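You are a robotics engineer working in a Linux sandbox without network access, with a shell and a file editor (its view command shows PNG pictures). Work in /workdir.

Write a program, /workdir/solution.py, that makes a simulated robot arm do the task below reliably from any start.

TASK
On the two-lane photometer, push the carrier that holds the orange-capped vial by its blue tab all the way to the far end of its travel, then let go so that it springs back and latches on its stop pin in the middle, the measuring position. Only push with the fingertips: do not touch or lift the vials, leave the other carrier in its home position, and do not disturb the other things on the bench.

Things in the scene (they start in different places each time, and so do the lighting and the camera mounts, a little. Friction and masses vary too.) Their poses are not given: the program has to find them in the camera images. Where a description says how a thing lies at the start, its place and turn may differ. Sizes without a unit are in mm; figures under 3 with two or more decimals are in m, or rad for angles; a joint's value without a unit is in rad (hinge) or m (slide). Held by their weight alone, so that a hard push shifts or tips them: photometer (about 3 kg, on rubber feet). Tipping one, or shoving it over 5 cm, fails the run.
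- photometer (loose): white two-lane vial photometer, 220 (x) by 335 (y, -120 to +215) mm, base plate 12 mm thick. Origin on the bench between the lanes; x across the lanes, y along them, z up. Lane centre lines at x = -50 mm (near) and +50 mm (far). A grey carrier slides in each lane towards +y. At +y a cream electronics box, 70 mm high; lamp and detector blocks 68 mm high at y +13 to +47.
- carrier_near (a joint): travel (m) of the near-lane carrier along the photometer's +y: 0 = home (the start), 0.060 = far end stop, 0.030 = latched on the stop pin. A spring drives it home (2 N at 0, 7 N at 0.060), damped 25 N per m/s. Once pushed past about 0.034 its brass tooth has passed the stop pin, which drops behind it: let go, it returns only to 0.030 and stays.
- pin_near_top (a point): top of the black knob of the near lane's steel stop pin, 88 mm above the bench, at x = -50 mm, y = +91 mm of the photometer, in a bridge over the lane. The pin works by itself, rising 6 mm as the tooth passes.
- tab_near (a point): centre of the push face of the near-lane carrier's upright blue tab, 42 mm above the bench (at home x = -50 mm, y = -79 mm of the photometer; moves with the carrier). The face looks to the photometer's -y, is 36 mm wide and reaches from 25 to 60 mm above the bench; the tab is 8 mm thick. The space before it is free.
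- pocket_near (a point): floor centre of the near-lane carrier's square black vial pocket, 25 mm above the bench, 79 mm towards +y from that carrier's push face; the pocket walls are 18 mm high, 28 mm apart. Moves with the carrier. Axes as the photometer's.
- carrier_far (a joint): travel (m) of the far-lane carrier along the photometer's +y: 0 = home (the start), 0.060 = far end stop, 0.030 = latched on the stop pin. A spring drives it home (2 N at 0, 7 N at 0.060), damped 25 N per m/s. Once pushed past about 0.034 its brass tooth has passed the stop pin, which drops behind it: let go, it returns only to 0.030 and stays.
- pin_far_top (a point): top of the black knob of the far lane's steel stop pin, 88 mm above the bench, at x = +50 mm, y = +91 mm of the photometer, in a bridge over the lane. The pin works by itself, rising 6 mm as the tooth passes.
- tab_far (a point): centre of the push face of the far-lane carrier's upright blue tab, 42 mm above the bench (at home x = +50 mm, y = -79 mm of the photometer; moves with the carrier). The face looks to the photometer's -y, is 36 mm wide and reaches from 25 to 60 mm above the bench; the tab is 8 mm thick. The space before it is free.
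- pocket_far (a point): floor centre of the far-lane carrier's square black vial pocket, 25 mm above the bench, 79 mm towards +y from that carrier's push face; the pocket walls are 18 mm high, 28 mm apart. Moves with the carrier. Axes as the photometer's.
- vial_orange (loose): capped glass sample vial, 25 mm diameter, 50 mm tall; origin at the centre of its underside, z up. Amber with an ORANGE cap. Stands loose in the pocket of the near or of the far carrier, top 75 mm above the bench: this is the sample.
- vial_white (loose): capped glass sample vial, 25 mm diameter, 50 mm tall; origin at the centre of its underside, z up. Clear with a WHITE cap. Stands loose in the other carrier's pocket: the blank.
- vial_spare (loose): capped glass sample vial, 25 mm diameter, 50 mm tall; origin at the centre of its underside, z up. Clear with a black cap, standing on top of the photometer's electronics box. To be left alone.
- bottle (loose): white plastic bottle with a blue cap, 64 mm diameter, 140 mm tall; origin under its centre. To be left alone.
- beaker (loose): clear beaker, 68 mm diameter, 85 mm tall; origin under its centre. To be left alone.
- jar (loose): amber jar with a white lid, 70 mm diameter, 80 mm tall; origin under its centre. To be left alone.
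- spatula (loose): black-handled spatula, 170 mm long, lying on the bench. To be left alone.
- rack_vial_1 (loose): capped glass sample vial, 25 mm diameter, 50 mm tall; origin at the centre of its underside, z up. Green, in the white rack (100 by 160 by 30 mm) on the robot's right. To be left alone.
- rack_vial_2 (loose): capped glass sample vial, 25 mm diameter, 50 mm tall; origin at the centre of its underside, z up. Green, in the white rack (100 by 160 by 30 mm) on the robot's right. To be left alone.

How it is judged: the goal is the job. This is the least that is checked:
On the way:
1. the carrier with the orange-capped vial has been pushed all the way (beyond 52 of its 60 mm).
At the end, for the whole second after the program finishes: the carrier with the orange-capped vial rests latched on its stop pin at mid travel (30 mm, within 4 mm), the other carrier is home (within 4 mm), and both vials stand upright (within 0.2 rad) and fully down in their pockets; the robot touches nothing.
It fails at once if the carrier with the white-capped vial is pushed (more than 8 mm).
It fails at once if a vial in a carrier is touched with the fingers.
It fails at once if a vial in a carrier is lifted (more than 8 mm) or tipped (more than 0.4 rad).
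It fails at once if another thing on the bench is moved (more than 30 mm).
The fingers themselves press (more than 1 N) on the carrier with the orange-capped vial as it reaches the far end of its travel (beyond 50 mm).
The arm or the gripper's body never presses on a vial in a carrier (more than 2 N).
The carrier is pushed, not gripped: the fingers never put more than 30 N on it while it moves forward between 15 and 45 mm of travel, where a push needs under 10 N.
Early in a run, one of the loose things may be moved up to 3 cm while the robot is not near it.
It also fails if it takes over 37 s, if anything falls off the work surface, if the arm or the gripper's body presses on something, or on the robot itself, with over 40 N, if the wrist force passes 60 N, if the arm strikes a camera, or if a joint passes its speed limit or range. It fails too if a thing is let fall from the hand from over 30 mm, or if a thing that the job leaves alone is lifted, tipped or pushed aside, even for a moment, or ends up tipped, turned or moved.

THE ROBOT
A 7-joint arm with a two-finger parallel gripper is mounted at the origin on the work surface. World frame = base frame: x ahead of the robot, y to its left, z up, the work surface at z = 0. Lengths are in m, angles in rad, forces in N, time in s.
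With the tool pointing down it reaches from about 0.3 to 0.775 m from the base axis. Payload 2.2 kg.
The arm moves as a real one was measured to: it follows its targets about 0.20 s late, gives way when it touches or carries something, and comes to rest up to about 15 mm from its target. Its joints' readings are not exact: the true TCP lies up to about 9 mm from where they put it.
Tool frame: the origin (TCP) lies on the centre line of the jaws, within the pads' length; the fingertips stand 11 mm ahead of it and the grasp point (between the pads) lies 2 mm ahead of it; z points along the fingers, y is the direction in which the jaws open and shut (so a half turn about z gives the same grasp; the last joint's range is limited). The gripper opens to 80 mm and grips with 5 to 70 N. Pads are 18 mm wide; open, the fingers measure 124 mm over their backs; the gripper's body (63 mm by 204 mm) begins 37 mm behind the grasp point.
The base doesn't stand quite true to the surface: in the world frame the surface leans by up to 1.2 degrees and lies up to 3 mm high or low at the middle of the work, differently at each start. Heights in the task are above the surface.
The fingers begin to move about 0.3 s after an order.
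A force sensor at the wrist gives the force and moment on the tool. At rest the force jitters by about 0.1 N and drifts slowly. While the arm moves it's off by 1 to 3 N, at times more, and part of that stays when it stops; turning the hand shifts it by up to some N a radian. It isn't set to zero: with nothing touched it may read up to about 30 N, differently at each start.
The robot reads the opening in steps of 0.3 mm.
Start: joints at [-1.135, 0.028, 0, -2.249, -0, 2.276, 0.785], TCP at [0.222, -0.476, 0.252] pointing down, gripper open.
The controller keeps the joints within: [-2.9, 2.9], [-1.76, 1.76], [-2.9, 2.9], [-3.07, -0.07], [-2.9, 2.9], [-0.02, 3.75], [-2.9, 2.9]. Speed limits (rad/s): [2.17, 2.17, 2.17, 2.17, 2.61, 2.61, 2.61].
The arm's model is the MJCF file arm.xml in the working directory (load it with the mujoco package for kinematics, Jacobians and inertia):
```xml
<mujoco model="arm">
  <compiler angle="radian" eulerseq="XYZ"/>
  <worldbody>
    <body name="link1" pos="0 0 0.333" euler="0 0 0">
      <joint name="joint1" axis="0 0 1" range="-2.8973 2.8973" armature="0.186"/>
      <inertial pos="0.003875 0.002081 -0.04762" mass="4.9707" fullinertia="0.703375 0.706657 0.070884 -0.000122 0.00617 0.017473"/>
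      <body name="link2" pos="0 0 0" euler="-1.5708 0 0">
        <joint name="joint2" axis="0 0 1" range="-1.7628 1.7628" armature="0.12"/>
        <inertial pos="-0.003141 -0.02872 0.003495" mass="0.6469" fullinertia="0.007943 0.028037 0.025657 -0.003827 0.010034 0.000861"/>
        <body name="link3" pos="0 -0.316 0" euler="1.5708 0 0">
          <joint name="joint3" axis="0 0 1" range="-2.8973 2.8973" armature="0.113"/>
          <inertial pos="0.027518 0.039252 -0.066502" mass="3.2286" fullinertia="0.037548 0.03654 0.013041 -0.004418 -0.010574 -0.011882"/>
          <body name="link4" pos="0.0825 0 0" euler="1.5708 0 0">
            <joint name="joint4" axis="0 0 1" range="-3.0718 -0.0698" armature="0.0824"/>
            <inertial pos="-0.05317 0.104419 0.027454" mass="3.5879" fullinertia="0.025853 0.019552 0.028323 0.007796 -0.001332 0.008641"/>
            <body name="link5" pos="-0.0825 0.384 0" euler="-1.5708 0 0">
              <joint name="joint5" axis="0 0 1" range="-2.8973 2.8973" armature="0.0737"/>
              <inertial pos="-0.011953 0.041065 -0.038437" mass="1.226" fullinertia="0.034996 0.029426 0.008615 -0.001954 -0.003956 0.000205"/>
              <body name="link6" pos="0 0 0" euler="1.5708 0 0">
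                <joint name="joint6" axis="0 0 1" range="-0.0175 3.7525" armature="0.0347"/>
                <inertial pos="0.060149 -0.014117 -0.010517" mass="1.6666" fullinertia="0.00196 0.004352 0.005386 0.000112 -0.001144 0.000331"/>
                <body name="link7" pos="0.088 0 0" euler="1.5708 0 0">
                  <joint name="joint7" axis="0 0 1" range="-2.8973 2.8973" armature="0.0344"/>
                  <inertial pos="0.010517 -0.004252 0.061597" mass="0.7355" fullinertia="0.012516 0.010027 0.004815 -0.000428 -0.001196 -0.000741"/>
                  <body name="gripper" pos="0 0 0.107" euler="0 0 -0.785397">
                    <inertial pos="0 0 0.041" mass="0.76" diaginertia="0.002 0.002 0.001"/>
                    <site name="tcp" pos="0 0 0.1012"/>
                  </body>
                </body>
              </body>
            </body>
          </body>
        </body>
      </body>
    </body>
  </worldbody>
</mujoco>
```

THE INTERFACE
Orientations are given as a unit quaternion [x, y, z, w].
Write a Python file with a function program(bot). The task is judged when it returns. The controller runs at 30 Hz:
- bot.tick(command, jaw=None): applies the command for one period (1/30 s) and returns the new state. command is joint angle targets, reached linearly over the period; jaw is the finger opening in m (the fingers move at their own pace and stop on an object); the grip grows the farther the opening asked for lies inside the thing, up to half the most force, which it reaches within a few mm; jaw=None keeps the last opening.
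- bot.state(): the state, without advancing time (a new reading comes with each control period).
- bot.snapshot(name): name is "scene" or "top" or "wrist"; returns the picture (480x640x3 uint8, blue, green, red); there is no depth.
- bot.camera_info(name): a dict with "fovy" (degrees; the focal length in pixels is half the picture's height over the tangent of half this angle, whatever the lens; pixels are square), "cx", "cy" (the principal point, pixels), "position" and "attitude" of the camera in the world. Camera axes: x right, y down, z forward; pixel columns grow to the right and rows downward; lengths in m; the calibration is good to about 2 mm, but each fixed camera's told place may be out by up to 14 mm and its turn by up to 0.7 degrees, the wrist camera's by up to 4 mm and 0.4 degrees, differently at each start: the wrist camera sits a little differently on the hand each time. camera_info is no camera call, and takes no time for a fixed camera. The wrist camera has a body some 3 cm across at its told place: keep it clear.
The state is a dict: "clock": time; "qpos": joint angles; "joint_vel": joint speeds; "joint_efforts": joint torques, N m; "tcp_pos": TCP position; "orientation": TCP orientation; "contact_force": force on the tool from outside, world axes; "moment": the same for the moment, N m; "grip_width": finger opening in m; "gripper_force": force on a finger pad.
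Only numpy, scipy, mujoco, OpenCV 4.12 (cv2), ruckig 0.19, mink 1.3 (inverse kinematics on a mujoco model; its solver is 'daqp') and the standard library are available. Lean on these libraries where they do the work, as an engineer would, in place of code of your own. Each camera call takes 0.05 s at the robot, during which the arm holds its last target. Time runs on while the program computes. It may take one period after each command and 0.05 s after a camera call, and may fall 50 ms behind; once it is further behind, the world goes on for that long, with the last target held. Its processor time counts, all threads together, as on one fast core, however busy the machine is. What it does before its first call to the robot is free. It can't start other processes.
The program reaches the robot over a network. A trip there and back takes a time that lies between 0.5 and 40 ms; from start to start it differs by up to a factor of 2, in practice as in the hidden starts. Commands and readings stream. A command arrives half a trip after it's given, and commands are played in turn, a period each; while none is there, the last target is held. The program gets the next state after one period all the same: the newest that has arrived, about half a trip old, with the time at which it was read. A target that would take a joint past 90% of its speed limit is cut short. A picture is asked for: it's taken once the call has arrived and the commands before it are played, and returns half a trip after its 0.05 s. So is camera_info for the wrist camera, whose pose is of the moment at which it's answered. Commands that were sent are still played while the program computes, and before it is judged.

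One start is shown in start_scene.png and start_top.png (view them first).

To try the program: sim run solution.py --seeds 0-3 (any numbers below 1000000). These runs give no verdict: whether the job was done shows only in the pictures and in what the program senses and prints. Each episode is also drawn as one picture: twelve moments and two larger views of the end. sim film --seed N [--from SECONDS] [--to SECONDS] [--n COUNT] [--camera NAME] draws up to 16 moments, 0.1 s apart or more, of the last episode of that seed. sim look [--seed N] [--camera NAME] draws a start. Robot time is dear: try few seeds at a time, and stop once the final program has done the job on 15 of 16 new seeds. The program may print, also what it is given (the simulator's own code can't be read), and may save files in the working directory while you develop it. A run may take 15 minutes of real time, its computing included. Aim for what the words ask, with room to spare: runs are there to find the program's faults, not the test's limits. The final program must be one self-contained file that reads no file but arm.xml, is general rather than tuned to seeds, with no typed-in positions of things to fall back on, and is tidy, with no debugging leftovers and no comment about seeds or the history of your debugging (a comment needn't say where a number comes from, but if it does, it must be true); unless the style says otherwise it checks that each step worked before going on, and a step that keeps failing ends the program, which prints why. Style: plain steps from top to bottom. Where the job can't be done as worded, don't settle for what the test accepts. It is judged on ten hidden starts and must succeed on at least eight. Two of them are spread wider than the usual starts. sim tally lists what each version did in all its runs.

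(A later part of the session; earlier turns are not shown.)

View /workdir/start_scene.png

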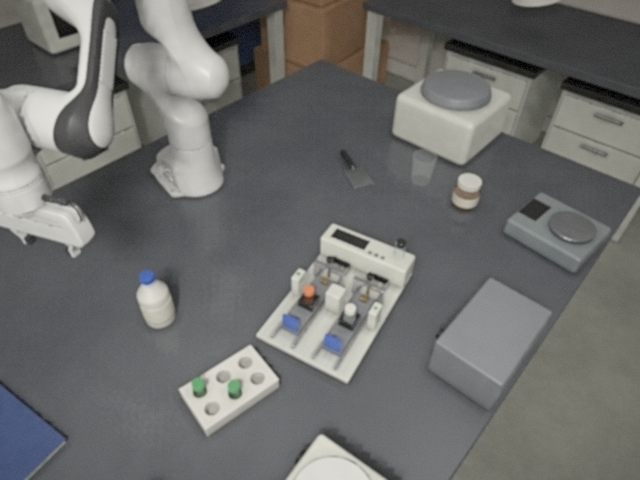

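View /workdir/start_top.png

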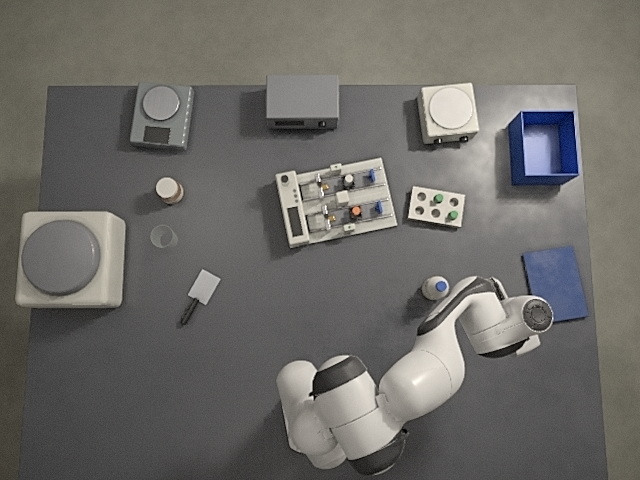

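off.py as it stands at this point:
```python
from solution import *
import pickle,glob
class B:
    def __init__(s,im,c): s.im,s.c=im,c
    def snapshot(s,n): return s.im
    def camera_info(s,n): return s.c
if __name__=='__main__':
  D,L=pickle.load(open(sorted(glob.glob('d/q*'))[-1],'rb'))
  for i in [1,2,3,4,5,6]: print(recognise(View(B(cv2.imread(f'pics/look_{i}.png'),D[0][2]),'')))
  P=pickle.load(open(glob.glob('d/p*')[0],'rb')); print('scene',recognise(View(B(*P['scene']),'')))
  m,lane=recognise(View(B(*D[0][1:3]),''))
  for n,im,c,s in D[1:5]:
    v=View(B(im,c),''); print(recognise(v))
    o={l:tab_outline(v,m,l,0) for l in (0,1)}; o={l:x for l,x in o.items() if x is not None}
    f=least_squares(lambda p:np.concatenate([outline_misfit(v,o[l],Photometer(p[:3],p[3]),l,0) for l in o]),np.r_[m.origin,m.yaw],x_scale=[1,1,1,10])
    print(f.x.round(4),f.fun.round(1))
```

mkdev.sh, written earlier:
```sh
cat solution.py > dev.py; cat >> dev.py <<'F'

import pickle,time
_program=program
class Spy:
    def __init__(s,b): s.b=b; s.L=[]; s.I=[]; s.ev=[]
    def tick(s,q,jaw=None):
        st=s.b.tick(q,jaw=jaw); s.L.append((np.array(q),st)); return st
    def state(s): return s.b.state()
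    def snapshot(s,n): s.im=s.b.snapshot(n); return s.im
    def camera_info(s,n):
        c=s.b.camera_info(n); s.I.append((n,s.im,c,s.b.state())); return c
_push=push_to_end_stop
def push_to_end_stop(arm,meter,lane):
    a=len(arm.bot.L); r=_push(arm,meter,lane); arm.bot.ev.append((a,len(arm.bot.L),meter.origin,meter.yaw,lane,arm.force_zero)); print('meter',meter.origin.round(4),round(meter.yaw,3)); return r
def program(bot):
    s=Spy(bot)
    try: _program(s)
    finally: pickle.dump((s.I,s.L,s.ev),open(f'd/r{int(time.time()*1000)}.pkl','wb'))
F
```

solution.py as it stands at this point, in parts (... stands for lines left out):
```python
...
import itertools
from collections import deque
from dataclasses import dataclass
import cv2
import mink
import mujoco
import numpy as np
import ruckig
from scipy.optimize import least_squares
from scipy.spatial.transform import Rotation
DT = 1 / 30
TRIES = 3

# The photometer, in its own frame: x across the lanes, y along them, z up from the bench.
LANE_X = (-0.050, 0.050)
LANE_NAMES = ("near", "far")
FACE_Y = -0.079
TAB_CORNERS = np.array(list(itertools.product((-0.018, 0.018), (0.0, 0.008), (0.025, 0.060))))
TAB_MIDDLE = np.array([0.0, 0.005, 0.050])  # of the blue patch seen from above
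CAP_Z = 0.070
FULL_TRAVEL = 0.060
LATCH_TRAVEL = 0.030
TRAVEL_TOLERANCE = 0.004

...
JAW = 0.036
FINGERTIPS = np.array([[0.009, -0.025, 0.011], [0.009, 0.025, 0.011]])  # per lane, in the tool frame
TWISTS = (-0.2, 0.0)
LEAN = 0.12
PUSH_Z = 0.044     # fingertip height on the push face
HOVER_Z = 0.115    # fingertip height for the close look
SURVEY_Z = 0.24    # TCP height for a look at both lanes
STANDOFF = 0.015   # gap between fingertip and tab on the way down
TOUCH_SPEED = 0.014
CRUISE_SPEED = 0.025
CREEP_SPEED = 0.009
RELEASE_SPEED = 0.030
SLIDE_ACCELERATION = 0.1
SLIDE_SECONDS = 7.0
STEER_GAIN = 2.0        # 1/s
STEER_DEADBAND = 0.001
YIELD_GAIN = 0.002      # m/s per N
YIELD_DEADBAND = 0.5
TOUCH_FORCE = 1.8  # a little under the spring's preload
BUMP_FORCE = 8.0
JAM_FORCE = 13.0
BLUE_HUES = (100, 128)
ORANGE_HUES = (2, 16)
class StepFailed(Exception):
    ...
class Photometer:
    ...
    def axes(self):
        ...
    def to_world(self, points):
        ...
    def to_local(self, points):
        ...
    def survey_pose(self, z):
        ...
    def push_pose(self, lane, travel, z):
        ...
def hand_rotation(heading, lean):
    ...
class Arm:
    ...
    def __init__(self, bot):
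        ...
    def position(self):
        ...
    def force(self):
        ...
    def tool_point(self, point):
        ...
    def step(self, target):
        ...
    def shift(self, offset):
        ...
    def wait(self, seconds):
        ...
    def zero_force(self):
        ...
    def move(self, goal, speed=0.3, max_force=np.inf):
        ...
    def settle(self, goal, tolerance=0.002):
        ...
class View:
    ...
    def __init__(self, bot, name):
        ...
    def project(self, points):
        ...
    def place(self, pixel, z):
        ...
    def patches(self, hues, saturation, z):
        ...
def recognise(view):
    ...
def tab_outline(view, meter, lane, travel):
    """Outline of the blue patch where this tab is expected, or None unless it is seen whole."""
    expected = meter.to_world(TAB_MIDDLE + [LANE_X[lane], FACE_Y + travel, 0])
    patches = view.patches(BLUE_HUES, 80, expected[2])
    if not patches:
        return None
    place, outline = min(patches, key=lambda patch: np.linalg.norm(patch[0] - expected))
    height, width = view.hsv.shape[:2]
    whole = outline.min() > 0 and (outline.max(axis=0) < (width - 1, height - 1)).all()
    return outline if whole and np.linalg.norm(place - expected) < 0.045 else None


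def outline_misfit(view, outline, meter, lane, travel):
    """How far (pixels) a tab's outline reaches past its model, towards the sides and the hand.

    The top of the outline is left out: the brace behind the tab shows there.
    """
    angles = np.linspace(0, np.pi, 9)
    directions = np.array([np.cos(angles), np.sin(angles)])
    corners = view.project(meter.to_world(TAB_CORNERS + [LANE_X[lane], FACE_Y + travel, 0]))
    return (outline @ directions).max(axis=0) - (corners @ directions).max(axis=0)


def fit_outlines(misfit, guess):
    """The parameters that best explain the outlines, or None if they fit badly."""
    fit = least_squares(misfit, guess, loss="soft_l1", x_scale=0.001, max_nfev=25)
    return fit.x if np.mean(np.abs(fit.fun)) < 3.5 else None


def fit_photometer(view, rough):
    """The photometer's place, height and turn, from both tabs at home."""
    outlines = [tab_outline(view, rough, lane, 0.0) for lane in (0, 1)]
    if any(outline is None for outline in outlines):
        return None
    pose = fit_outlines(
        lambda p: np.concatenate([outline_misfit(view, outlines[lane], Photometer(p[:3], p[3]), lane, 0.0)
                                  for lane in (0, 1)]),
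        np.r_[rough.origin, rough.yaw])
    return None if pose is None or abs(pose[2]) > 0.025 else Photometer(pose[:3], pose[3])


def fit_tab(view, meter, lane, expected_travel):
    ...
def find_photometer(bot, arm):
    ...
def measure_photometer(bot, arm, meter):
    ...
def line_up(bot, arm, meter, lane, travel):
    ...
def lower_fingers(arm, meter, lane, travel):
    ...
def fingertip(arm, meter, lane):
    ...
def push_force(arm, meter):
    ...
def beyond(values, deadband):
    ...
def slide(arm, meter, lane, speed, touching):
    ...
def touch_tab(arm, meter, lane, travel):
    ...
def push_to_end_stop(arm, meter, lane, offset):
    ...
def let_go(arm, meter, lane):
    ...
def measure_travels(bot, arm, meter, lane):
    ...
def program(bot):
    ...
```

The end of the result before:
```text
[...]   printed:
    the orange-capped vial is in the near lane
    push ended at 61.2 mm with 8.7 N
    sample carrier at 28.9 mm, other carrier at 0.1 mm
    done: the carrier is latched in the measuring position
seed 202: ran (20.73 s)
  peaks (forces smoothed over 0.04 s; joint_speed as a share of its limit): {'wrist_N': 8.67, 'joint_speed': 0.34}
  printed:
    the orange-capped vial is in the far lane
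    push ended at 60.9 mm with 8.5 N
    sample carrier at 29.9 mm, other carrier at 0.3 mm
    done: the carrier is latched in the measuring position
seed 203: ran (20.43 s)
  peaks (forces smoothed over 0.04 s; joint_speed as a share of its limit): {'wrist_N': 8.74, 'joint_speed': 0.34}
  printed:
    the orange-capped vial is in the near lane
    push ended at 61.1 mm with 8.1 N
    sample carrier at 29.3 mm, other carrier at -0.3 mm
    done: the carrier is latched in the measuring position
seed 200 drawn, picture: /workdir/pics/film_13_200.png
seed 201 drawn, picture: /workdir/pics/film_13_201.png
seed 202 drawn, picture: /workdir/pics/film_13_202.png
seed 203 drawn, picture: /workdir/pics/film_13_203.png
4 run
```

```bash
cd /workdir; sim run solution.py --seeds 204-209 | grep -v drawn
```

```text
seed 204: ran (19.78 s)
  peaks (forces smoothed over 0.04 s; joint_speed as a share of its limit): {'wrist_N': 9.07, 'joint_speed': 0.32}
  printed:
    the orange-capped vial is in the near lane
    push ended at 61.0 mm with 8.5 N
    sample carrier at 29.8 mm, other carrier at 0.1 mm
    done: the carrier is latched in the measuring position
seed 205: ran (19.15 s)
  peaks (forces smoothed over 0.04 s; joint_speed as a share of its limit): {'wrist_N': 8.99, 'joint_speed': 0.32}
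  printed:
    the orange-capped vial is in the near lane
    push ended at 61.0 mm with 8.5 N
    sample carrier at 29.3 mm, other carrier at -0.3 mm
    done: the carrier is latched in the measuring position
seed 206: ran (19.7 s)
  peaks (forces smoothed over 0.04 s; joint_speed as a share of its limit): {'wrist_N': 8.61, 'joint_speed': 0.35}
  printed:
    the orange-capped vial is in the far lane
    push ended at 60.9 mm with 8.1 N
    sample carrier at 29.1 mm, other carrier at -0.4 mm
    done: the carrier is latched in the measuring position
seed 207: ran (7.91 s)
  peaks (forces smoothed over 0.04 s; joint_speed as a share of its limit): {'wrist_N': 1.34, 'joint_speed': 0.31}
  printed:
    the orange-capped vial is in the far lane
    stopped: the tab is not seen before the fingers
seed 208: ran (7.82 s)
  peaks (forces smoothed over 0.04 s; joint_speed as a share of its limit): {'wrist_N': 1.44, 'joint_speed': 0.31}
  printed:
    the orange-capped vial is in the far lane
    stopped: the tab is not seen before the fingers
seed 209: ran (7.58 s)
  peaks (forces smoothed over 0.04 s; joint_speed as a share of its limit): {'wrist_N': 1.5, 'joint_speed': 0.33}
  printed:
    the orange-capped vial is in the far lane
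    stopped: the tab is not seen before the fingers
6 run
```

```bash
cd /workdir; sh mkdev.sh; sim run dev.py --seeds 207 | grep -v drawn; for s in 208 209; do sim film --seed $s --from 3.6 --to 7 --n 2 --camera wrist; done; cat > off4.py <<'E'
from off import *
import solution,os
I,L,ev=pickle.load(open(sorted(glob.glob('d/r*'))[-1],'rb'))
V=[View(B(im,c),'') for n,im,c,s in I]
m,l=recognise(V[1]); m=fit_photometer(V[1],m); print(m)
for v in V[2:]:
    o=tab_outline(v,m,l,0)
    if o is None: print('no outline',[(m.to_local(p),x.min(0),x.max(0)) for p,x in v.patches(BLUE_HUES,80,.05)]); continue
    f=least_squares(lambda p: outline_misfit(v,o,Photometer(m.to_world([p[0],0,0]),m.yaw),l,p[1]),[0,0],loss='soft_l1',x_scale=.001);print(f.x,f.fun.round(1))
a=np.hstack([I[2][1],cv2.cvtColor(cv2.inRange(V[2].hsv,(100,80,40),(128,255,255)),8)])
f=sorted(glob.glob('pics/part_*'),key=os.path.getmtime)[-2:]
cv2.imwrite('m.png',np.vstack([a]+[cv2.resize(cv2.imread(x),(1280,480)) for x in f]))
E
python off4.py
```

View /workdir/m.png

```text
seed 207: ran (7.91 s)
  peaks (forces smoothed over 0.04 s; joint_speed as a share of its limit): {'wrist_N': 1.34, 'joint_speed': 0.31}
  printed:
    the orange-capped vial is in the far lane
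    stopped: the tab is not seen before the fingers
1 run
picture: /workdir/pics/part_4_208.png
picture: /workdir/pics/part_5_209.png
Photometer(origin=array([0.55088965, 0.05460393, 0.00095609]), yaw=np.float64(0.09810433529703576))
[-0.00252464  0.00057391] [ -1.   -1.6  -1.4   0.3   4.3   0.5  -1.4 -11.8 -17.4]
[-0.00237457  0.00058585] [ -0.5  -2.1  -1.7   0.2   4.3   0.7  -1.  -11.4 -17. ]
[-0.00238915  0.00061526] [ -0.5  -2.   -1.6   0.1   4.4   0.8  -1.  -11.4 -18. ]
```

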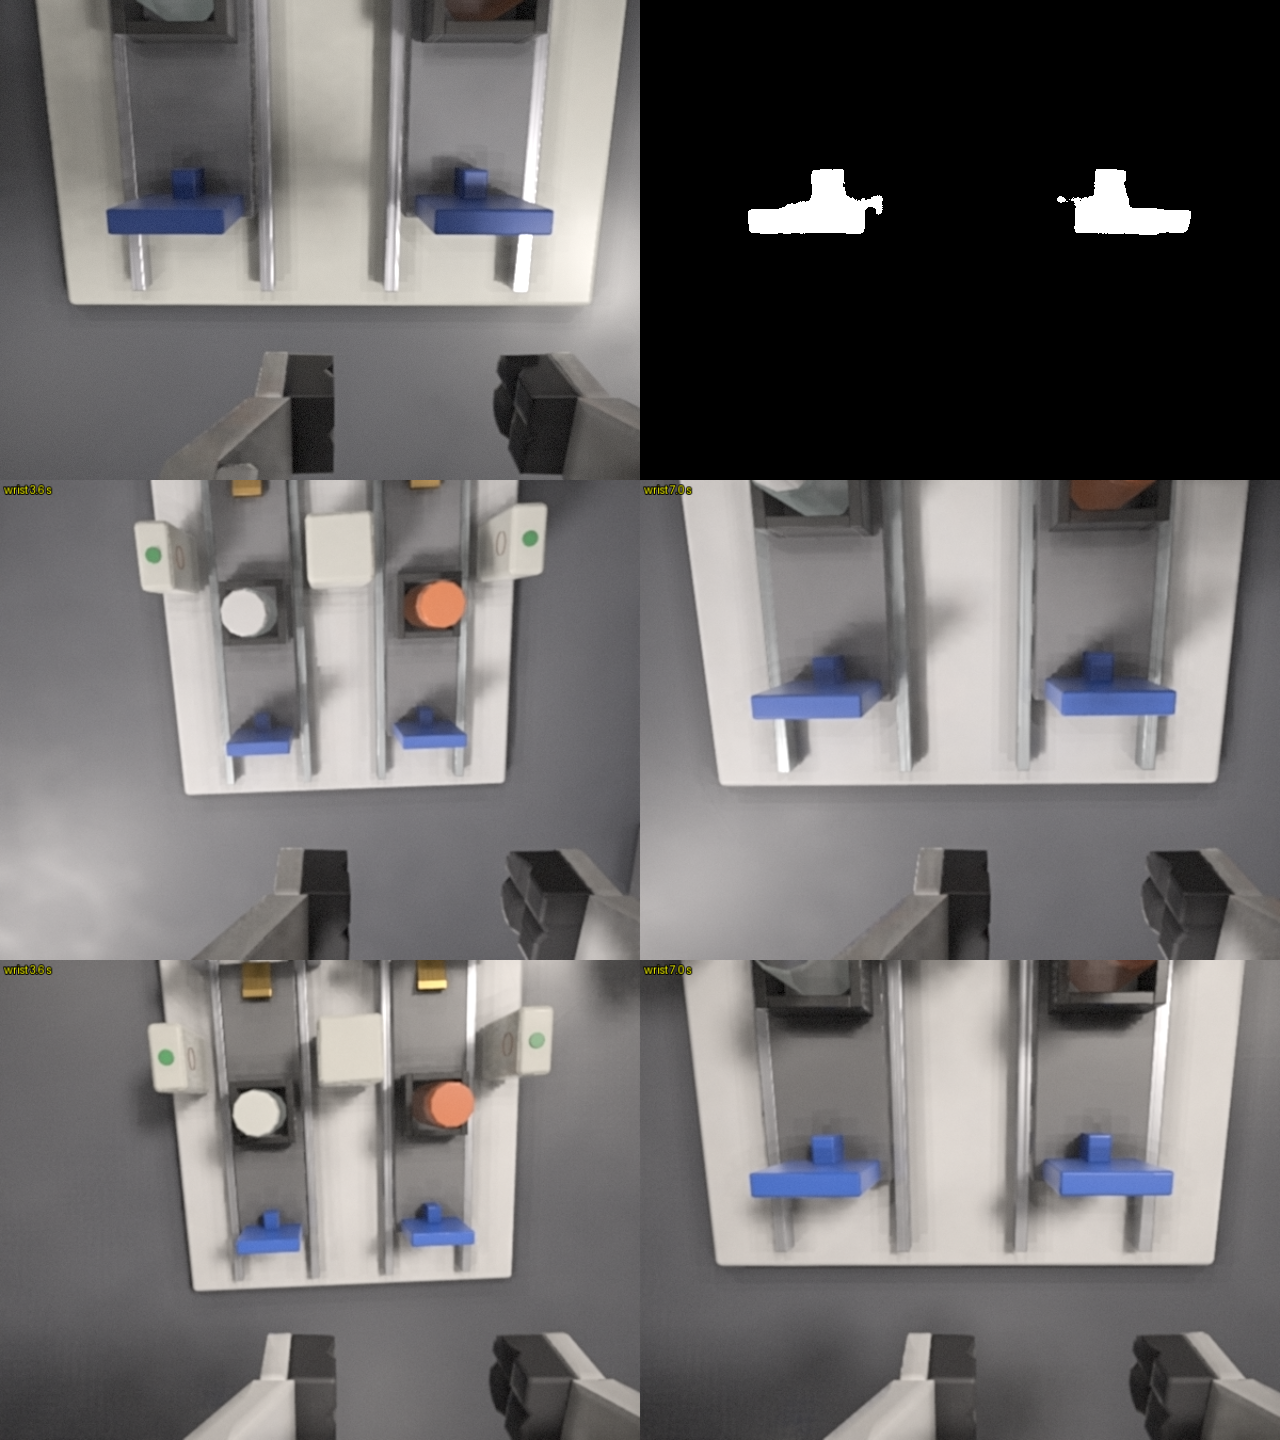

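```bash
cd /workdir; cat >> off4.py <<'E'
for y in (190,200,205,212,222): print(y,[tuple(map(int,V[2].hsv[y,x])) for x in (410,418,424,430,440,500,520)]); print('   ',[tuple(map(int,I[2][1][y,x])) for x in (410,418,424,430,440,500,520)])
rows=[]
for f in sorted(glob.glob('d/r*')):
    I,L,ev=pickle.load(open(f,'rb')); v=View(B(*I[2][1:3]),''); 
    if I[2][0]!='wrist': continue
    o=max(v.patches(BLUE_HUES,60,.05),key=lambda p:p[1][:,0].mean())[1]; cx,cy=o.mean(0).astype(int)
    sl=np.s_[cy-55:cy+45,cx-90:cx+90]
    rows.append(np.hstack([I[2][1][sl],cv2.cvtColor(v.hsv[sl][...,1],8)]+[cv2.cvtColor(cv2.inRange(v.hsv,(100,s,40),(128,255,255))[sl],8) for s in (40,55,80)]))
cv2.imwrite('m.png',cv2.resize(np.vstack(rows),None,fx=1.7,fy=1.7))
E
python off4.py
```

View /workdir/m.png

```text
Photometer(origin=array([0.55088965, 0.05460393, 0.00095609]), yaw=np.float64(0.09810433529703576))
[-0.00252464  0.00057391] [ -1.   -1.6  -1.4   0.3   4.3   0.5  -1.4 -11.8 -17.4]
[-0.00237457  0.00058585] [ -0.5  -2.1  -1.7   0.2   4.3   0.7  -1.  -11.4 -17. ]
[-0.00238915  0.00061526] [ -0.5  -2.   -1.6   0.1   4.4   0.8  -1.  -11.4 -18. ]
190 [(120, 3, 78), (120, 3, 74), (120, 7, 72), (120, 9, 60), (130, 14, 54), (0, 0, 81), (15, 4, 133)]
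    [(76, 73, 74), (76, 73, 74), (72, 68, 69), (55, 51, 52), (56, 53, 54), (77, 75, 76), (131, 130, 132)]
200 [(120, 4, 71), (114, 82, 87), (113, 84, 97), (114, 79, 94), (114, 79, 90), (115, 60, 98), (115, 35, 125)]
    [(71, 69, 70), (87, 63, 57), (95, 68, 63), (98, 73, 68), (87, 62, 57), (99, 78, 75), (125, 109, 107)]
205 [(120, 4, 72), (114, 74, 90), (114, 66, 109), (115, 71, 101), (113, 85, 102), (114, 61, 113), (116, 40, 139)]
    [(70, 67, 68), (89, 66, 62), (108, 84, 79), (104, 79, 75), (103, 75, 68), (113, 89, 85), (140, 120, 118)]
212 [(0, 0, 88), (114, 53, 96), (113, 49, 114), (116, 44, 117), (112, 133, 100), (112, 120, 140), (113, 114, 154)]
    [(86, 85, 86), (98, 79, 76), (115, 96, 93), (123, 104, 102), (105, 64, 52), (141, 90, 74), (157, 102, 86)]
222 [(28, 19, 172), (25, 17, 181), (120, 8, 136), (114, 30, 127), (112, 139, 108), (113, 108, 158), (113, 98, 177)]
    [(159, 168, 171), (171, 178, 182), (134, 128, 129), (126, 112, 111), (110, 65, 50), (157, 104, 89), (179, 124, 109)]
Traceback (most recent call last):
  File "/workdir/off4.py", line 21, in <module>
    cv2.imwrite('m.png',cv2.resize(np.vstack(rows),None,fx=1.7,fy=1.7))
                                   ~~~~~~~~~^^^^^^
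ValueError: all the input array dimensions except for the concatenation axis must match exactly, but along dimension 1, the array at index 0 has size 900 and the array at index 3 has size 730
```

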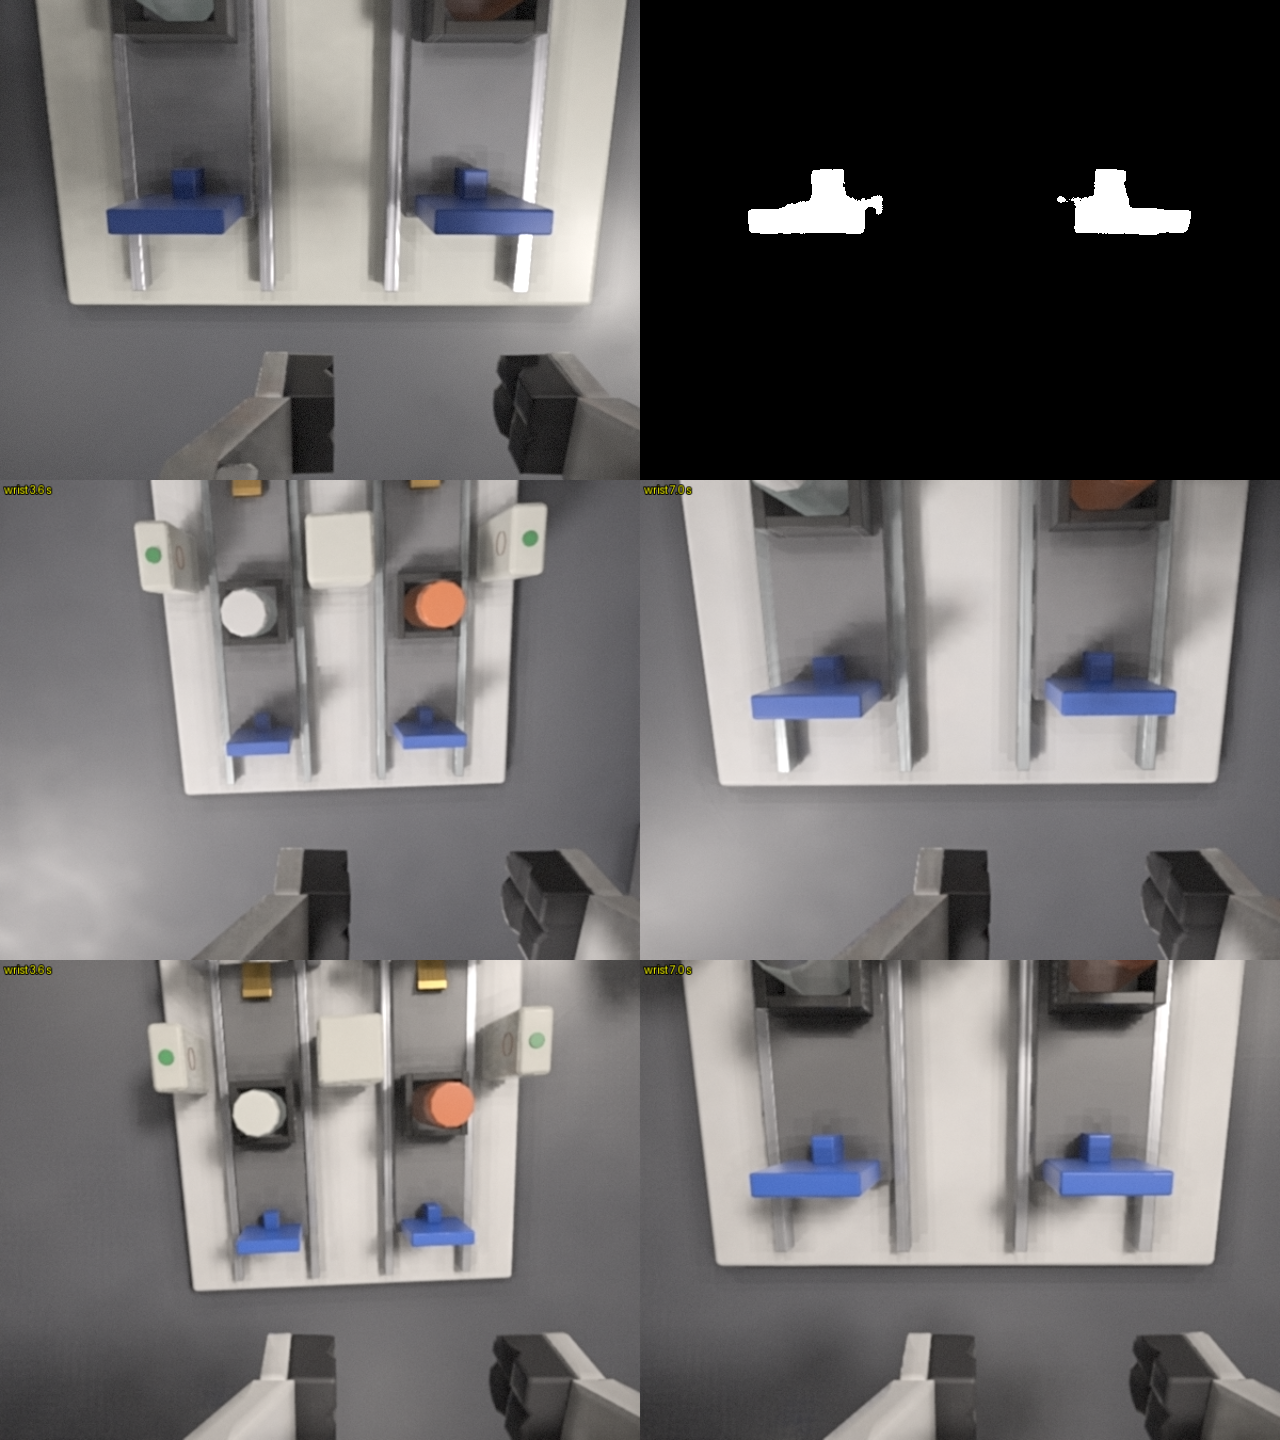

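```bash
cd /workdir; python - <<'E'
s=open('solution.py').read()
def rep(a,b):
    global s
    assert s.count(a)==1,a
    s=s.replace(a,b)
a=s.index("def outline_misfit"); b=s.index("def fit_photometer")
s=s[:a]+'''def outline_misfit(view, outline, meter, lane, travel):
    """How far (mm) a tab's outline reaches past its model, in directions that point at the hand.

    That side of the outline is the top edge of the push face. The rest is no use: a brace shows
    behind the tab, and its sides lose their colour when seen at a grazing angle.
    """
    angles = np.radians([50, 70, 90, 110, 130])
    directions = np.array([np.cos(angles), np.sin(angles)])
    edge = meter.to_world(TAB_EDGE + [LANE_X[lane], FACE_Y + travel, 0])
    pixels = (outline @ directions).max(axis=0) - (view.project(edge) @ directions).max(axis=0)
    return pixels * 1000 * (view.position[2] - edge[0, 2]) / view.focal


def fit_outlines(misfit, guess):
    """The parameters that best explain the outlines, or None if they fit badly."""
    fit = least_squares(misfit, guess, loss="soft_l1", x_scale=0.001, max_nfev=25)
    return fit.x if np.mean(np.abs(fit.fun)) < 1.5 else None


'''+s[b:]
rep("TAB_CORNERS = np.array(list(itertools.product((-0.018, 0.018), (0.0, 0.008), (0.025, 0.060))))","TAB_EDGE = np.array([[-0.018, 0.0, 0.060], [0.018, 0.0, 0.060]])  # top edge of the push face")
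rep("view.patches(BLUE_HUES, 80, expected[2])","view.patches(BLUE_HUES, 65, expected[2])")
open('solution.py','w').write(s)
E
cat > off5.py <<'E'
from off import *
import solution,sys
res=[]
_f=solution.fit_outlines
def ff(m,g):
    r=least_squares(m,g,loss='soft_l1',x_scale=.001,max_nfev=25); res.append(round(float(np.abs(r.fun).mean()),2)); return _f(m,g)
solution.fit_outlines=ff
_p=View.patches
for f in sorted(glob.glob('d/r*'))[-int(sys.argv[1]):]:
  I,L,ev=pickle.load(open(f,'rb')); V=[View(B(im,c),'') for n,im,c,s in I if n=='wrist']
  for sat in (45,65,90):
    m0,l=recognise(V[0]); View.patches=lambda s,h,a,z:_p(s,h,sat,z); res.clear()
    m=fit_photometer(V[0],m0); k=lambda x:None if x is None else (x*1e3).round(1)
    print(sat,l,k(m.origin),round(m.yaw,3),k(fit_tab(V[1],m,l,0)),k(fit_tab(V[-1],m,l,.03)),k(fit_tab(V[-1],m,1-l,0)),res, k(ev[0][2]) if ev and sat==65 else '')
    View.patches=_p
E
python off5.py 20
```

```text
45 1 [631.4  25.8   4.6] -0.353 [-3.3  0.4] [-1.  28.5] [-0.4 -0.7] [0.21, 0.24, 0.34, 0.36] 
65 1 [631.5  26.4   5.4] -0.352 [-3.3  0. ] [-1.1 28.3] [-0.2 -0.7] [0.3, 0.24, 0.33, 0.36] [628.9  27.3   3.3]
90 1 [631.7  26.7   4.7] -0.354 [-3.1  0. ] [-1.  28.6] [-0.2 -0.6] [0.34, 0.24, 0.32, 0.34] 
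45 1 [ 5.412e+02  1.210e+02 -2.000e-01] -0.298 [-2.6 -0.8] [-0.2 28.1] [ 0.2 -1.1] [0.33, 0.17, 0.21, 0.26] 
65 1 [ 5.415e+02  1.214e+02 -5.000e-01] -0.297 [-2.7 -1.1] [-0.1 28.2] [-0.2 -1.2] [0.33, 0.24, 0.26, 0.37] [538.5 121.2  -1.2]
90 1 [541.8 122.4   0.6] -0.293 [-3.2 -1.7] [-0.4 27.8] [ 0.1 -1.2] [0.47, 0.3, 0.44, 0.46] 
45 0 [ 5.447e+02  1.645e+02 -5.000e-01] -0.144 [-3.1  4.1] [ 0.3 29. ] [ 0.3 -0.8] [0.27, 0.18, 0.24, 0.25] 
65 0 [544.9 165.   -0.6] -0.144 [-3.2  3.8] [-0.5 29.1] [ 0.2 -0.8] [0.3, 0.15, 0.33, 0.4] [542.3 169.4  -0.7]
90 0 [ 5.451e+02  1.655e+02 -3.000e-01] -0.145 [-3.4  3.5] [-0.6 29.1] [-0.2 -0.6] [0.37, 0.17, 0.33, 0.42] 
45 0 [ 468.7 -176.8    1.1] -0.039 [-4.2  2.8] [-8.8 44.4] [-10.8  11.2] [0.18, 0.09, 0.42, 0.27] 
65 0 [ 4.687e+02 -1.769e+02  3.000e-01] -0.038 [-4.2  3. ] [-9.2 44.8] [-10.4  11.4] [0.29, 0.09, 0.35, 0.43] [ 4.644e+02 -1.737e+02 -2.000e-01]
90 0 [ 468.9 -176.4    0. ] -0.039 [-4.4  2.7] [-9.3 45. ] [-10.5  11.4] [0.32, 0.17, 0.48, 0.43] 
45 1 [635.1  82.8  -5. ] 0.29 [-2.4  1. ] [-7.6 48.8] [-7.3 18.3] [0.21, 0.36, 0.58, 0.26] 
65 1 [635.2  83.   -5.7] 0.291 [-2.3  0.9] [-7.5 48.9] [-7.6 18.5] [0.32, 0.33, 0.56, 0.25] [632.2  83.5  -5.3]
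90 1 [635.   83.5  -5.7] 0.291 [-2.5  0.6] [-7.6 48.8] [-7.7 18.6] [0.32, 0.35, 0.56, 0.3] 
45 0 [ 468.7 -176.8    1.1] -0.039 [-4.1  2.9] [-0.5 29.1] [-1.1 -0.7] [0.18, 0.11, 0.29, 0.27] 
65 0 [ 468.7 -176.7    0.6] -0.037 [-4.2  2.9] [-0.9 29.5] [-1.1 -0.6] [0.3, 0.11, 0.32, 0.27] [ 4.644e+02 -1.735e+02 -2.000e-01]
90 0 [ 468.9 -176.4    0. ] -0.039 [-4.4  2.7] [-1.1 29.5] [-1.  -0.5] [0.32, 0.15, 0.32, 0.28] 
45 1 [635.1  82.8  -5. ] 0.29 [-2.3  0.9] [-0.7 28.9] [-1.1 -0.6] [0.21, 0.34, 0.6, 0.25] 
65 1 [635.2  83.   -5.7] 0.291 [-2.2  0.8] [-0.5 29.1] [-1.1 -0.5] [0.32, 0.4, 0.59, 0.25] [632.2  83.3  -5.3]
90 1 [635.   83.5  -5.7] 0.291 [-2.5  0.5] [-0.6 29. ] [-1.2 -0.5] [0.32, 0.39, 0.59, 0.25] 
45 1 [551.2  54.2   2.4] 0.095 [-2.3  0.5] [-2.3  0.5] [-3.1  0.6] [0.23, 0.4, 0.4, 0.2] 
65 1 [550.9  54.7   2.7] 0.099 [-2.5  0.1] [-2.6  0.1] [-2.9  0.6] [0.26, 0.36, 0.38, 0.19] 
90 1 [550.7  54.8   0.7] 0.101 [-5.2  1.3] [-5.3  1.3] [-3.6  0.4] [0.31, 0.85, 0.86, 0.13]
```

```bash
cd /workdir; sim run solution.py --seeds 207-209 | grep -v -e drawn -e printed
```

```text
seed 207: ran (19.45 s)
  peaks (forces smoothed over 0.04 s; joint_speed as a share of its limit): {'wrist_N': 8.69, 'joint_speed': 0.31}
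    the orange-capped vial is in the far lane
    push ended at 60.9 mm with 8.4 N
    sample carrier at 27.9 mm, other carrier at -1.1 mm
    done: the carrier is latched in the measuring position
seed 208: ran (19.78 s)
  peaks (forces smoothed over 0.04 s; joint_speed as a share of its limit): {'wrist_N': 8.66, 'joint_speed': 0.31}
    the orange-capped vial is in the far lane
    push ended at 60.9 mm with 8.1 N
    sample carrier at 28.7 mm, other carrier at -0.6 mm
    done: the carrier is latched in the measuring position
seed 209: ran (19.57 s)
  peaks (forces smoothed over 0.04 s; joint_speed as a share of its limit): {'wrist_N': 8.79, 'joint_speed': 0.33}
    the orange-capped vial is in the far lane
    push ended at 60.9 mm with 8.1 N
    sample carrier at 27.7 mm, other carrier at -1.3 mm
    done: the carrier is latched in the measuring position
3 run
```

```bash
cd /workdir; sim run solution.py --seeds 300-307 | grep -v -e printed
```

```text
seed 300: ran (19.82 s)
  peaks (forces smoothed over 0.04 s; joint_speed as a share of its limit): {'wrist_N': 8.73, 'joint_speed': 0.33}
    the orange-capped vial is in the far lane
    push ended at 61.0 mm with 8.3 N
    sample carrier at 29.4 mm, other carrier at 0.1 mm
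    done: the carrier is latched in the measuring position
seed 301: ran (20.53 s)
  peaks (forces smoothed over 0.04 s; joint_speed as a share of its limit): {'wrist_N': 8.73, 'joint_speed': 0.33}
    the orange-capped vial is in the far lane
    push ended at 60.8 mm with 8.1 N
    sample carrier at 27.3 mm, other carrier at -2.2 mm
    done: the carrier is latched in the measuring position
seed 302: ran (20.4 s)
  peaks (forces smoothed over 0.04 s; joint_speed as a share of its limit): {'wrist_N': 8.91, 'joint_speed': 0.32}
    the orange-capped vial is in the near lane
    push ended at 61.1 mm with 8.5 N
    sample carrier at 31.3 mm, other carrier at 0.9 mm
    done: the carrier is latched in the measuring position
seed 303: ran (19.59 s)
  peaks (forces smoothed over 0.04 s; joint_speed as a share of its limit): {'wrist_N': 8.83, 'joint_speed': 0.33}
    the orange-capped vial is in the far lane
    push ended at 61.0 mm with 8.5 N
    sample carrier at 29.3 mm, other carrier at -0.4 mm
    done: the carrier is latched in the measuring position
seed 304: ran (19.52 s)
  peaks (forces smoothed over 0.04 s; joint_speed as a share of its limit): {'wrist_N': 8.98, 'joint_speed': 0.3}
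    the orange-capped vial is in the near lane
    push ended at 61.0 mm with 8.4 N
    sample carrier at 29.0 mm, other carrier at -0.5 mm
    done: the carrier is latched in the measuring position
seed 305: ran (20.18 s)
  peaks (forces smoothed over 0.04 s; joint_speed as a share of its limit): {'wrist_N': 8.58, 'joint_speed': 0.33}
    the orange-capped vial is in the far lane
    push ended at 61.0 mm with 8.5 N
    sample carrier at 30.4 mm, other carrier at -0.9 mm
    done: the carrier is latched in the measuring position
seed 306: ran (20.86 s)
  peaks (forces smoothed over 0.04 s; joint_speed as a share of its limit): {'wrist_N': 8.92, 'joint_speed': 0.35}
    the orange-capped vial is in the far lane
    push ended at 60.8 mm with 8.4 N
    sample carrier at 29.9 mm, other carrier at 0.3 mm
    done: the carrier is latched in the measuring position
seed 307: ran (20.43 s)
  peaks (forces smoothed over 0.04 s; joint_speed as a share of its limit): {'wrist_N': 8.75, 'joint_speed': 0.33}
    the orange-capped vial is in the far lane
    push ended at 60.8 mm with 8.2 N
    sample carrier at 29.5 mm, other carrier at 0.1 mm
    done: the carrier is latched in the measuring position
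seed 300 drawn, picture: /workdir/pics/film_31_300.png
seed 301 drawn, picture: /workdir/pics/film_31_301.png
seed 302 drawn, picture: /workdir/pics/film_31_302.png
seed 303 drawn, picture: /workdir/pics/film_31_303.png
seed 304 drawn, picture: /workdir/pics/film_31_304.png
seed 305 drawn, picture: /workdir/pics/film_31_305.png
seed 306 drawn, picture: /workdir/pics/film_31_306.png
seed 307 drawn, picture: /workdir/pics/film_31_307.png
8 run
```

```bash
cd /workdir; sim run solution.py --seeds 308-315 | grep -v -e printed -e drawn; python -c "
import cv2,glob,numpy as np
I=[cv2.resize(cv2.imread(glob.glob(f'pics/film_*_{s}.png')[0])[675:],(660,248)) for s in range(300,316)]
I+=[I[0]*0]*2
cv2.imwrite('m.png',np.vstack([np.hstack(I[i:i+3]) for i in range(0,18,3)]))"; sim tally
```

View /workdir/m.png

```text
seed 308: ran (19.69 s)
  peaks (forces smoothed over 0.04 s; joint_speed as a share of its limit): {'wrist_N': 8.87, 'joint_speed': 0.33}
    the orange-capped vial is in the near lane
    push ended at 61.1 mm with 8.3 N
    sample carrier at 29.4 mm, other carrier at -0.7 mm
    done: the carrier is latched in the measuring position
seed 309: ran (19.93 s)
  peaks (forces smoothed over 0.04 s; joint_speed as a share of its limit): {'wrist_N': 8.83, 'joint_speed': 0.34}
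    the orange-capped vial is in the near lane
    push ended at 61.2 mm with 8.6 N
    sample carrier at 30.2 mm, other carrier at 0.3 mm
    done: the carrier is latched in the measuring position
seed 310: ran (20.86 s)
  peaks (forces smoothed over 0.04 s; joint_speed as a share of its limit): {'wrist_N': 8.86, 'joint_speed': 0.34}
    the orange-capped vial is in the near lane
    push ended at 61.1 mm with 8.7 N
    sample carrier at 30.4 mm, other carrier at 0.4 mm
    done: the carrier is latched in the measuring position
seed 311: ran (20.83 s)
  peaks (forces smoothed over 0.04 s; joint_speed as a share of its limit): {'wrist_N': 8.79, 'joint_speed': 0.33}
    the orange-capped vial is in the near lane
    push ended at 61.1 mm with 8.4 N
    sample carrier at 29.4 mm, other carrier at -0.7 mm
    done: the carrier is latched in the measuring position
seed 312: ran (19.3 s)
  peaks (forces smoothed over 0.04 s; joint_speed as a share of its limit): {'wrist_N': 9.06, 'joint_speed': 0.29}
    the orange-capped vial is in the far lane
    push ended at 60.8 mm with 8.0 N
    sample carrier at 27.8 mm, other carrier at -1.1 mm
    done: the carrier is latched in the measuring position
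seed 313: ran (19.93 s)
  peaks (forces smoothed over 0.04 s; joint_speed as a share of its limit): {'wrist_N': 8.62, 'joint_speed': 0.33}
    the orange-capped vial is in the far lane
    push ended at 61.1 mm with 8.4 N
    sample carrier at 32.0 mm, other carrier at -1.3 mm
    done: the carrier is latched in the measuring position
seed 314: ran (20.07 s)
  peaks (forces smoothed over 0.04 s; joint_speed as a share of its limit): {'wrist_N': 8.76, 'joint_speed': 0.33}
    the orange-capped vial is in the near lane
    push ended at 61.1 mm with 8.3 N
    sample carrier at 29.0 mm, other carrier at -0.8 mm
    done: the carrier is latched in the measuring position
seed 315: ran (19.93 s)
  peaks (forces smoothed over 0.04 s; joint_speed as a share of its limit): {'wrist_N': 9.01, 'joint_speed': 0.29}
    the orange-capped vial is in the near lane
    push ended at 61.0 mm with 8.5 N
    sample carrier at 28.4 mm, other carrier at -0.9 mm
    done: the carrier is latched in the measuring position
8 run
version 1, probe.py: 1 runs, on seeds 0; peak wrist force 0 N, highest fall 0 mm, largest shift of a thing to be left alone 0 mm
version 2, probe.py: 1 runs, on seeds 0; peak wrist force 1 N, highest fall 0 mm, largest shift of a thing to be left alone 0 mm
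version 3, dev.py: 1 runs, on seeds 0; peak wrist force 14 N, highest fall 0 mm, largest shift of a thing to be left alone 0 mm
version 4, dev.py: 2 runs, on seeds 4-5; peak wrist force 13 N, highest fall 0 mm, largest shift of a thing to be left alone 0 mm
version 5, dev.py: 2 runs, on seeds 115,130; peak wrist force 13 N, highest fall 0 mm, largest shift of a thing to be left alone 22 mm
version 6, dev.py: 2 runs, on seeds 115,130; peak wrist force 9 N, highest fall 0 mm, largest shift of a thing to be left alone 0 mm
version 7, solution.py: 10 runs, on seeds 200-209; peak wrist force 9 N, highest fall 0 mm, largest shift of a thing to be left alone 0 mm
version 8, dev.py: 1 runs, on seeds 207; peak wrist force 1 N, highest fall 0 mm, largest shift of a thing to be left alone 0 mm
version 9, solution.py as it stands: 19 runs, on seeds 207-209,300-315; peak wrist force 9 N, highest fall 0 mm, largest shift of a thing to be left alone 0 mm
```

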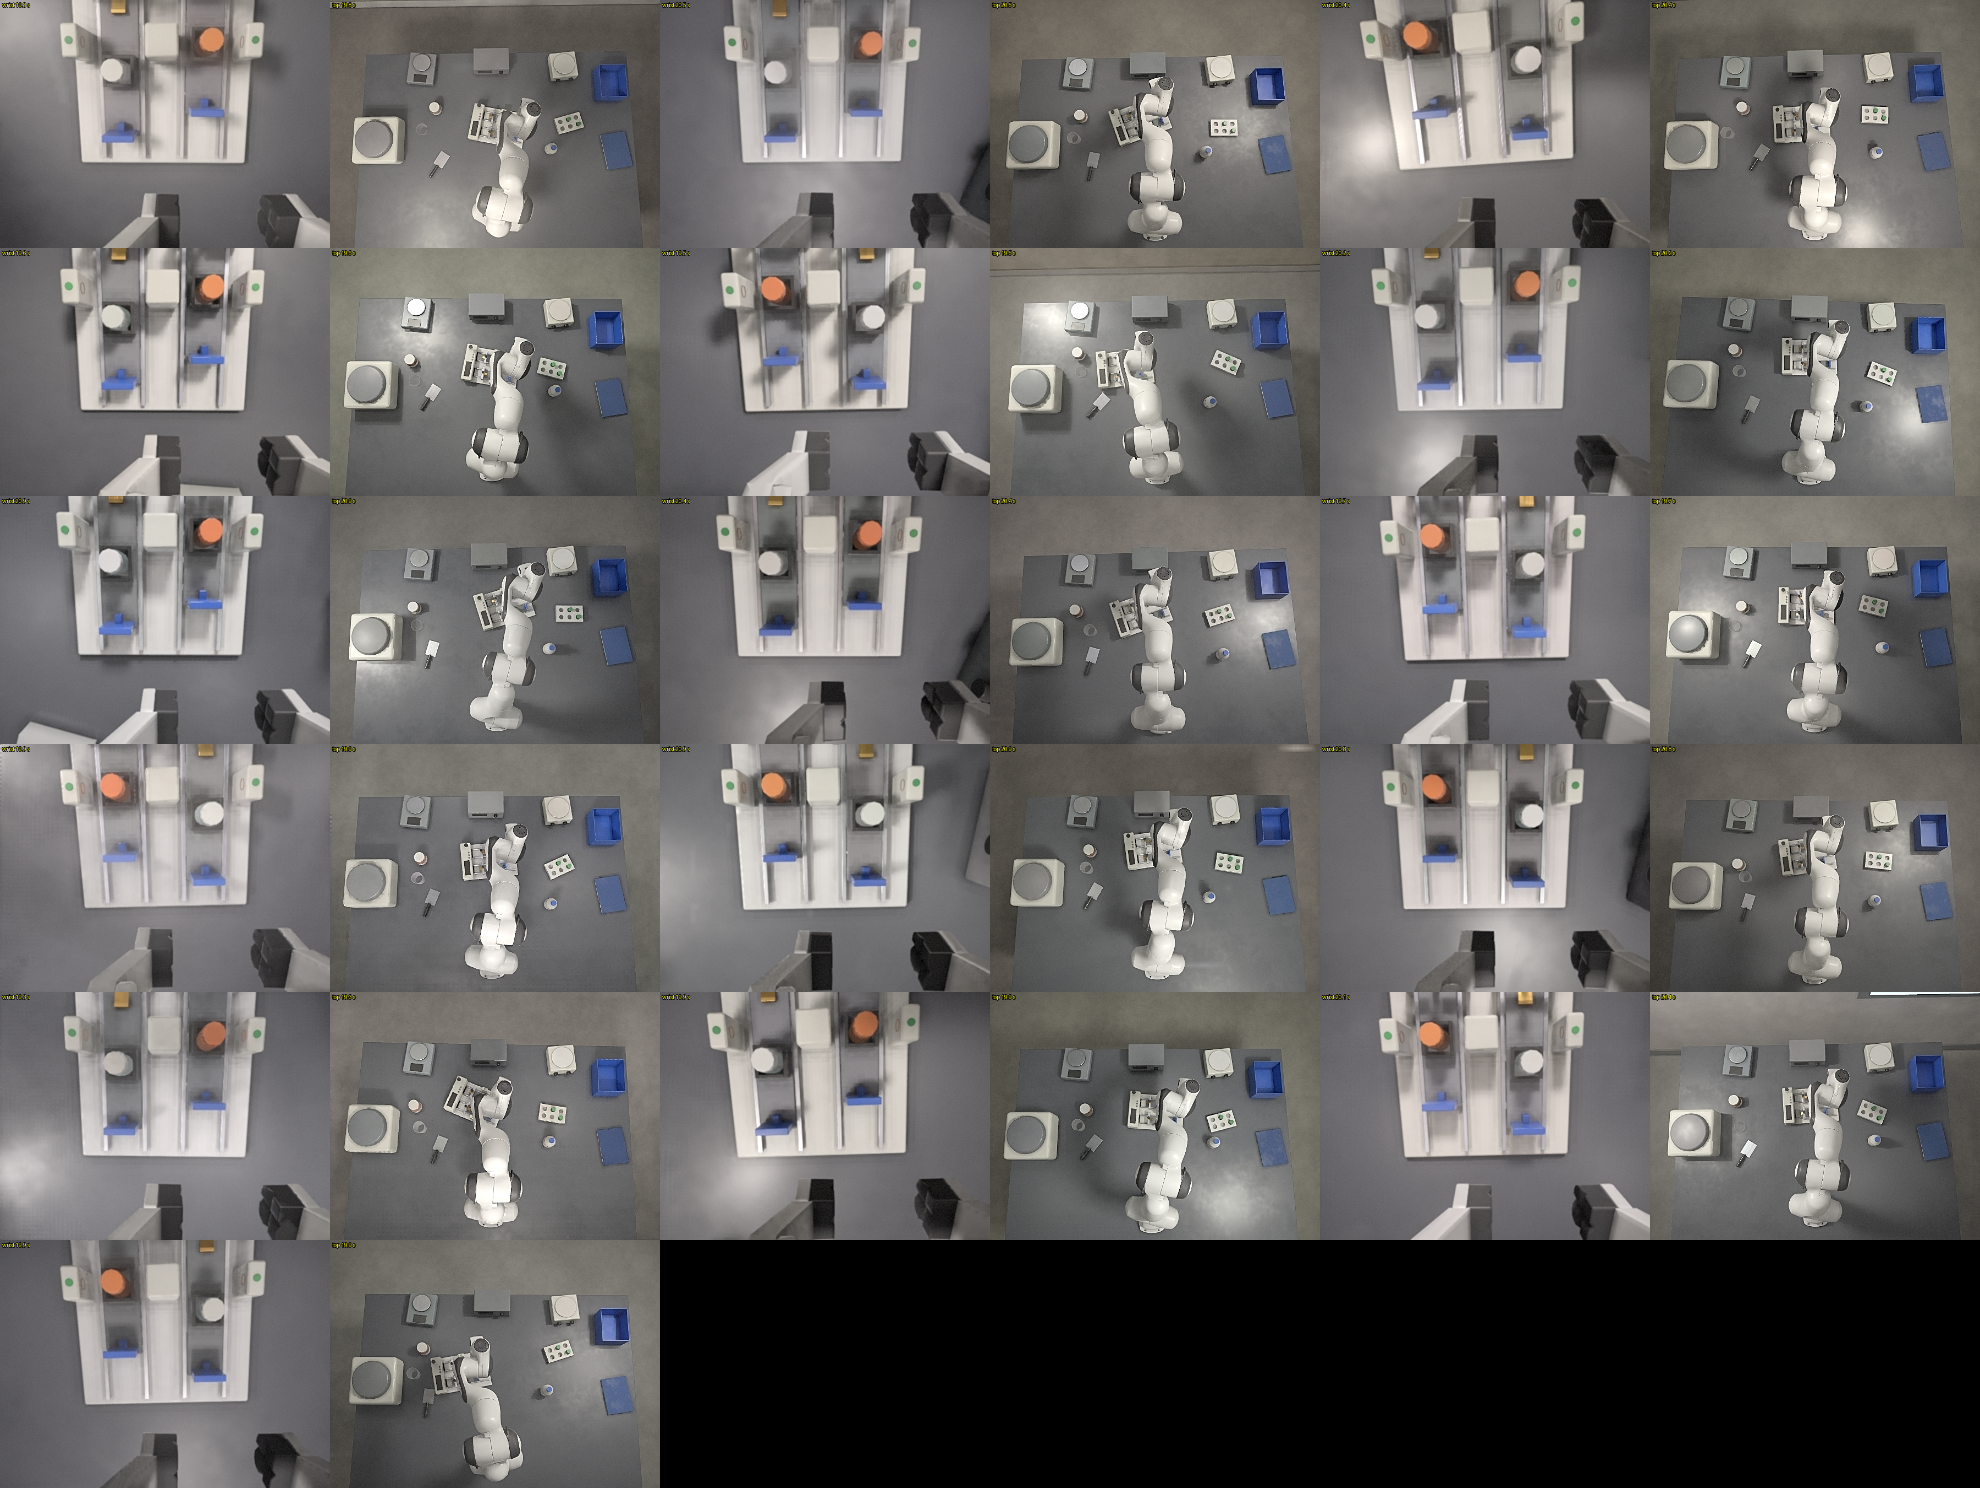

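```bash
cd /workdir; rm -rf L d __pycache__ base.py probe.py dev.py mkdev.sh plot.py off*.py m.png; ls; sim tally | tail -1
```

```text
arm.xml
pics
solution.py
start_scene.png
start_top.png
version 9, solution.py as it stands: 19 runs, on seeds 207-209,300-315; peak wrist force 9 N, highest fall 0 mm, largest shift of a thing to be left alone 0 mm
```

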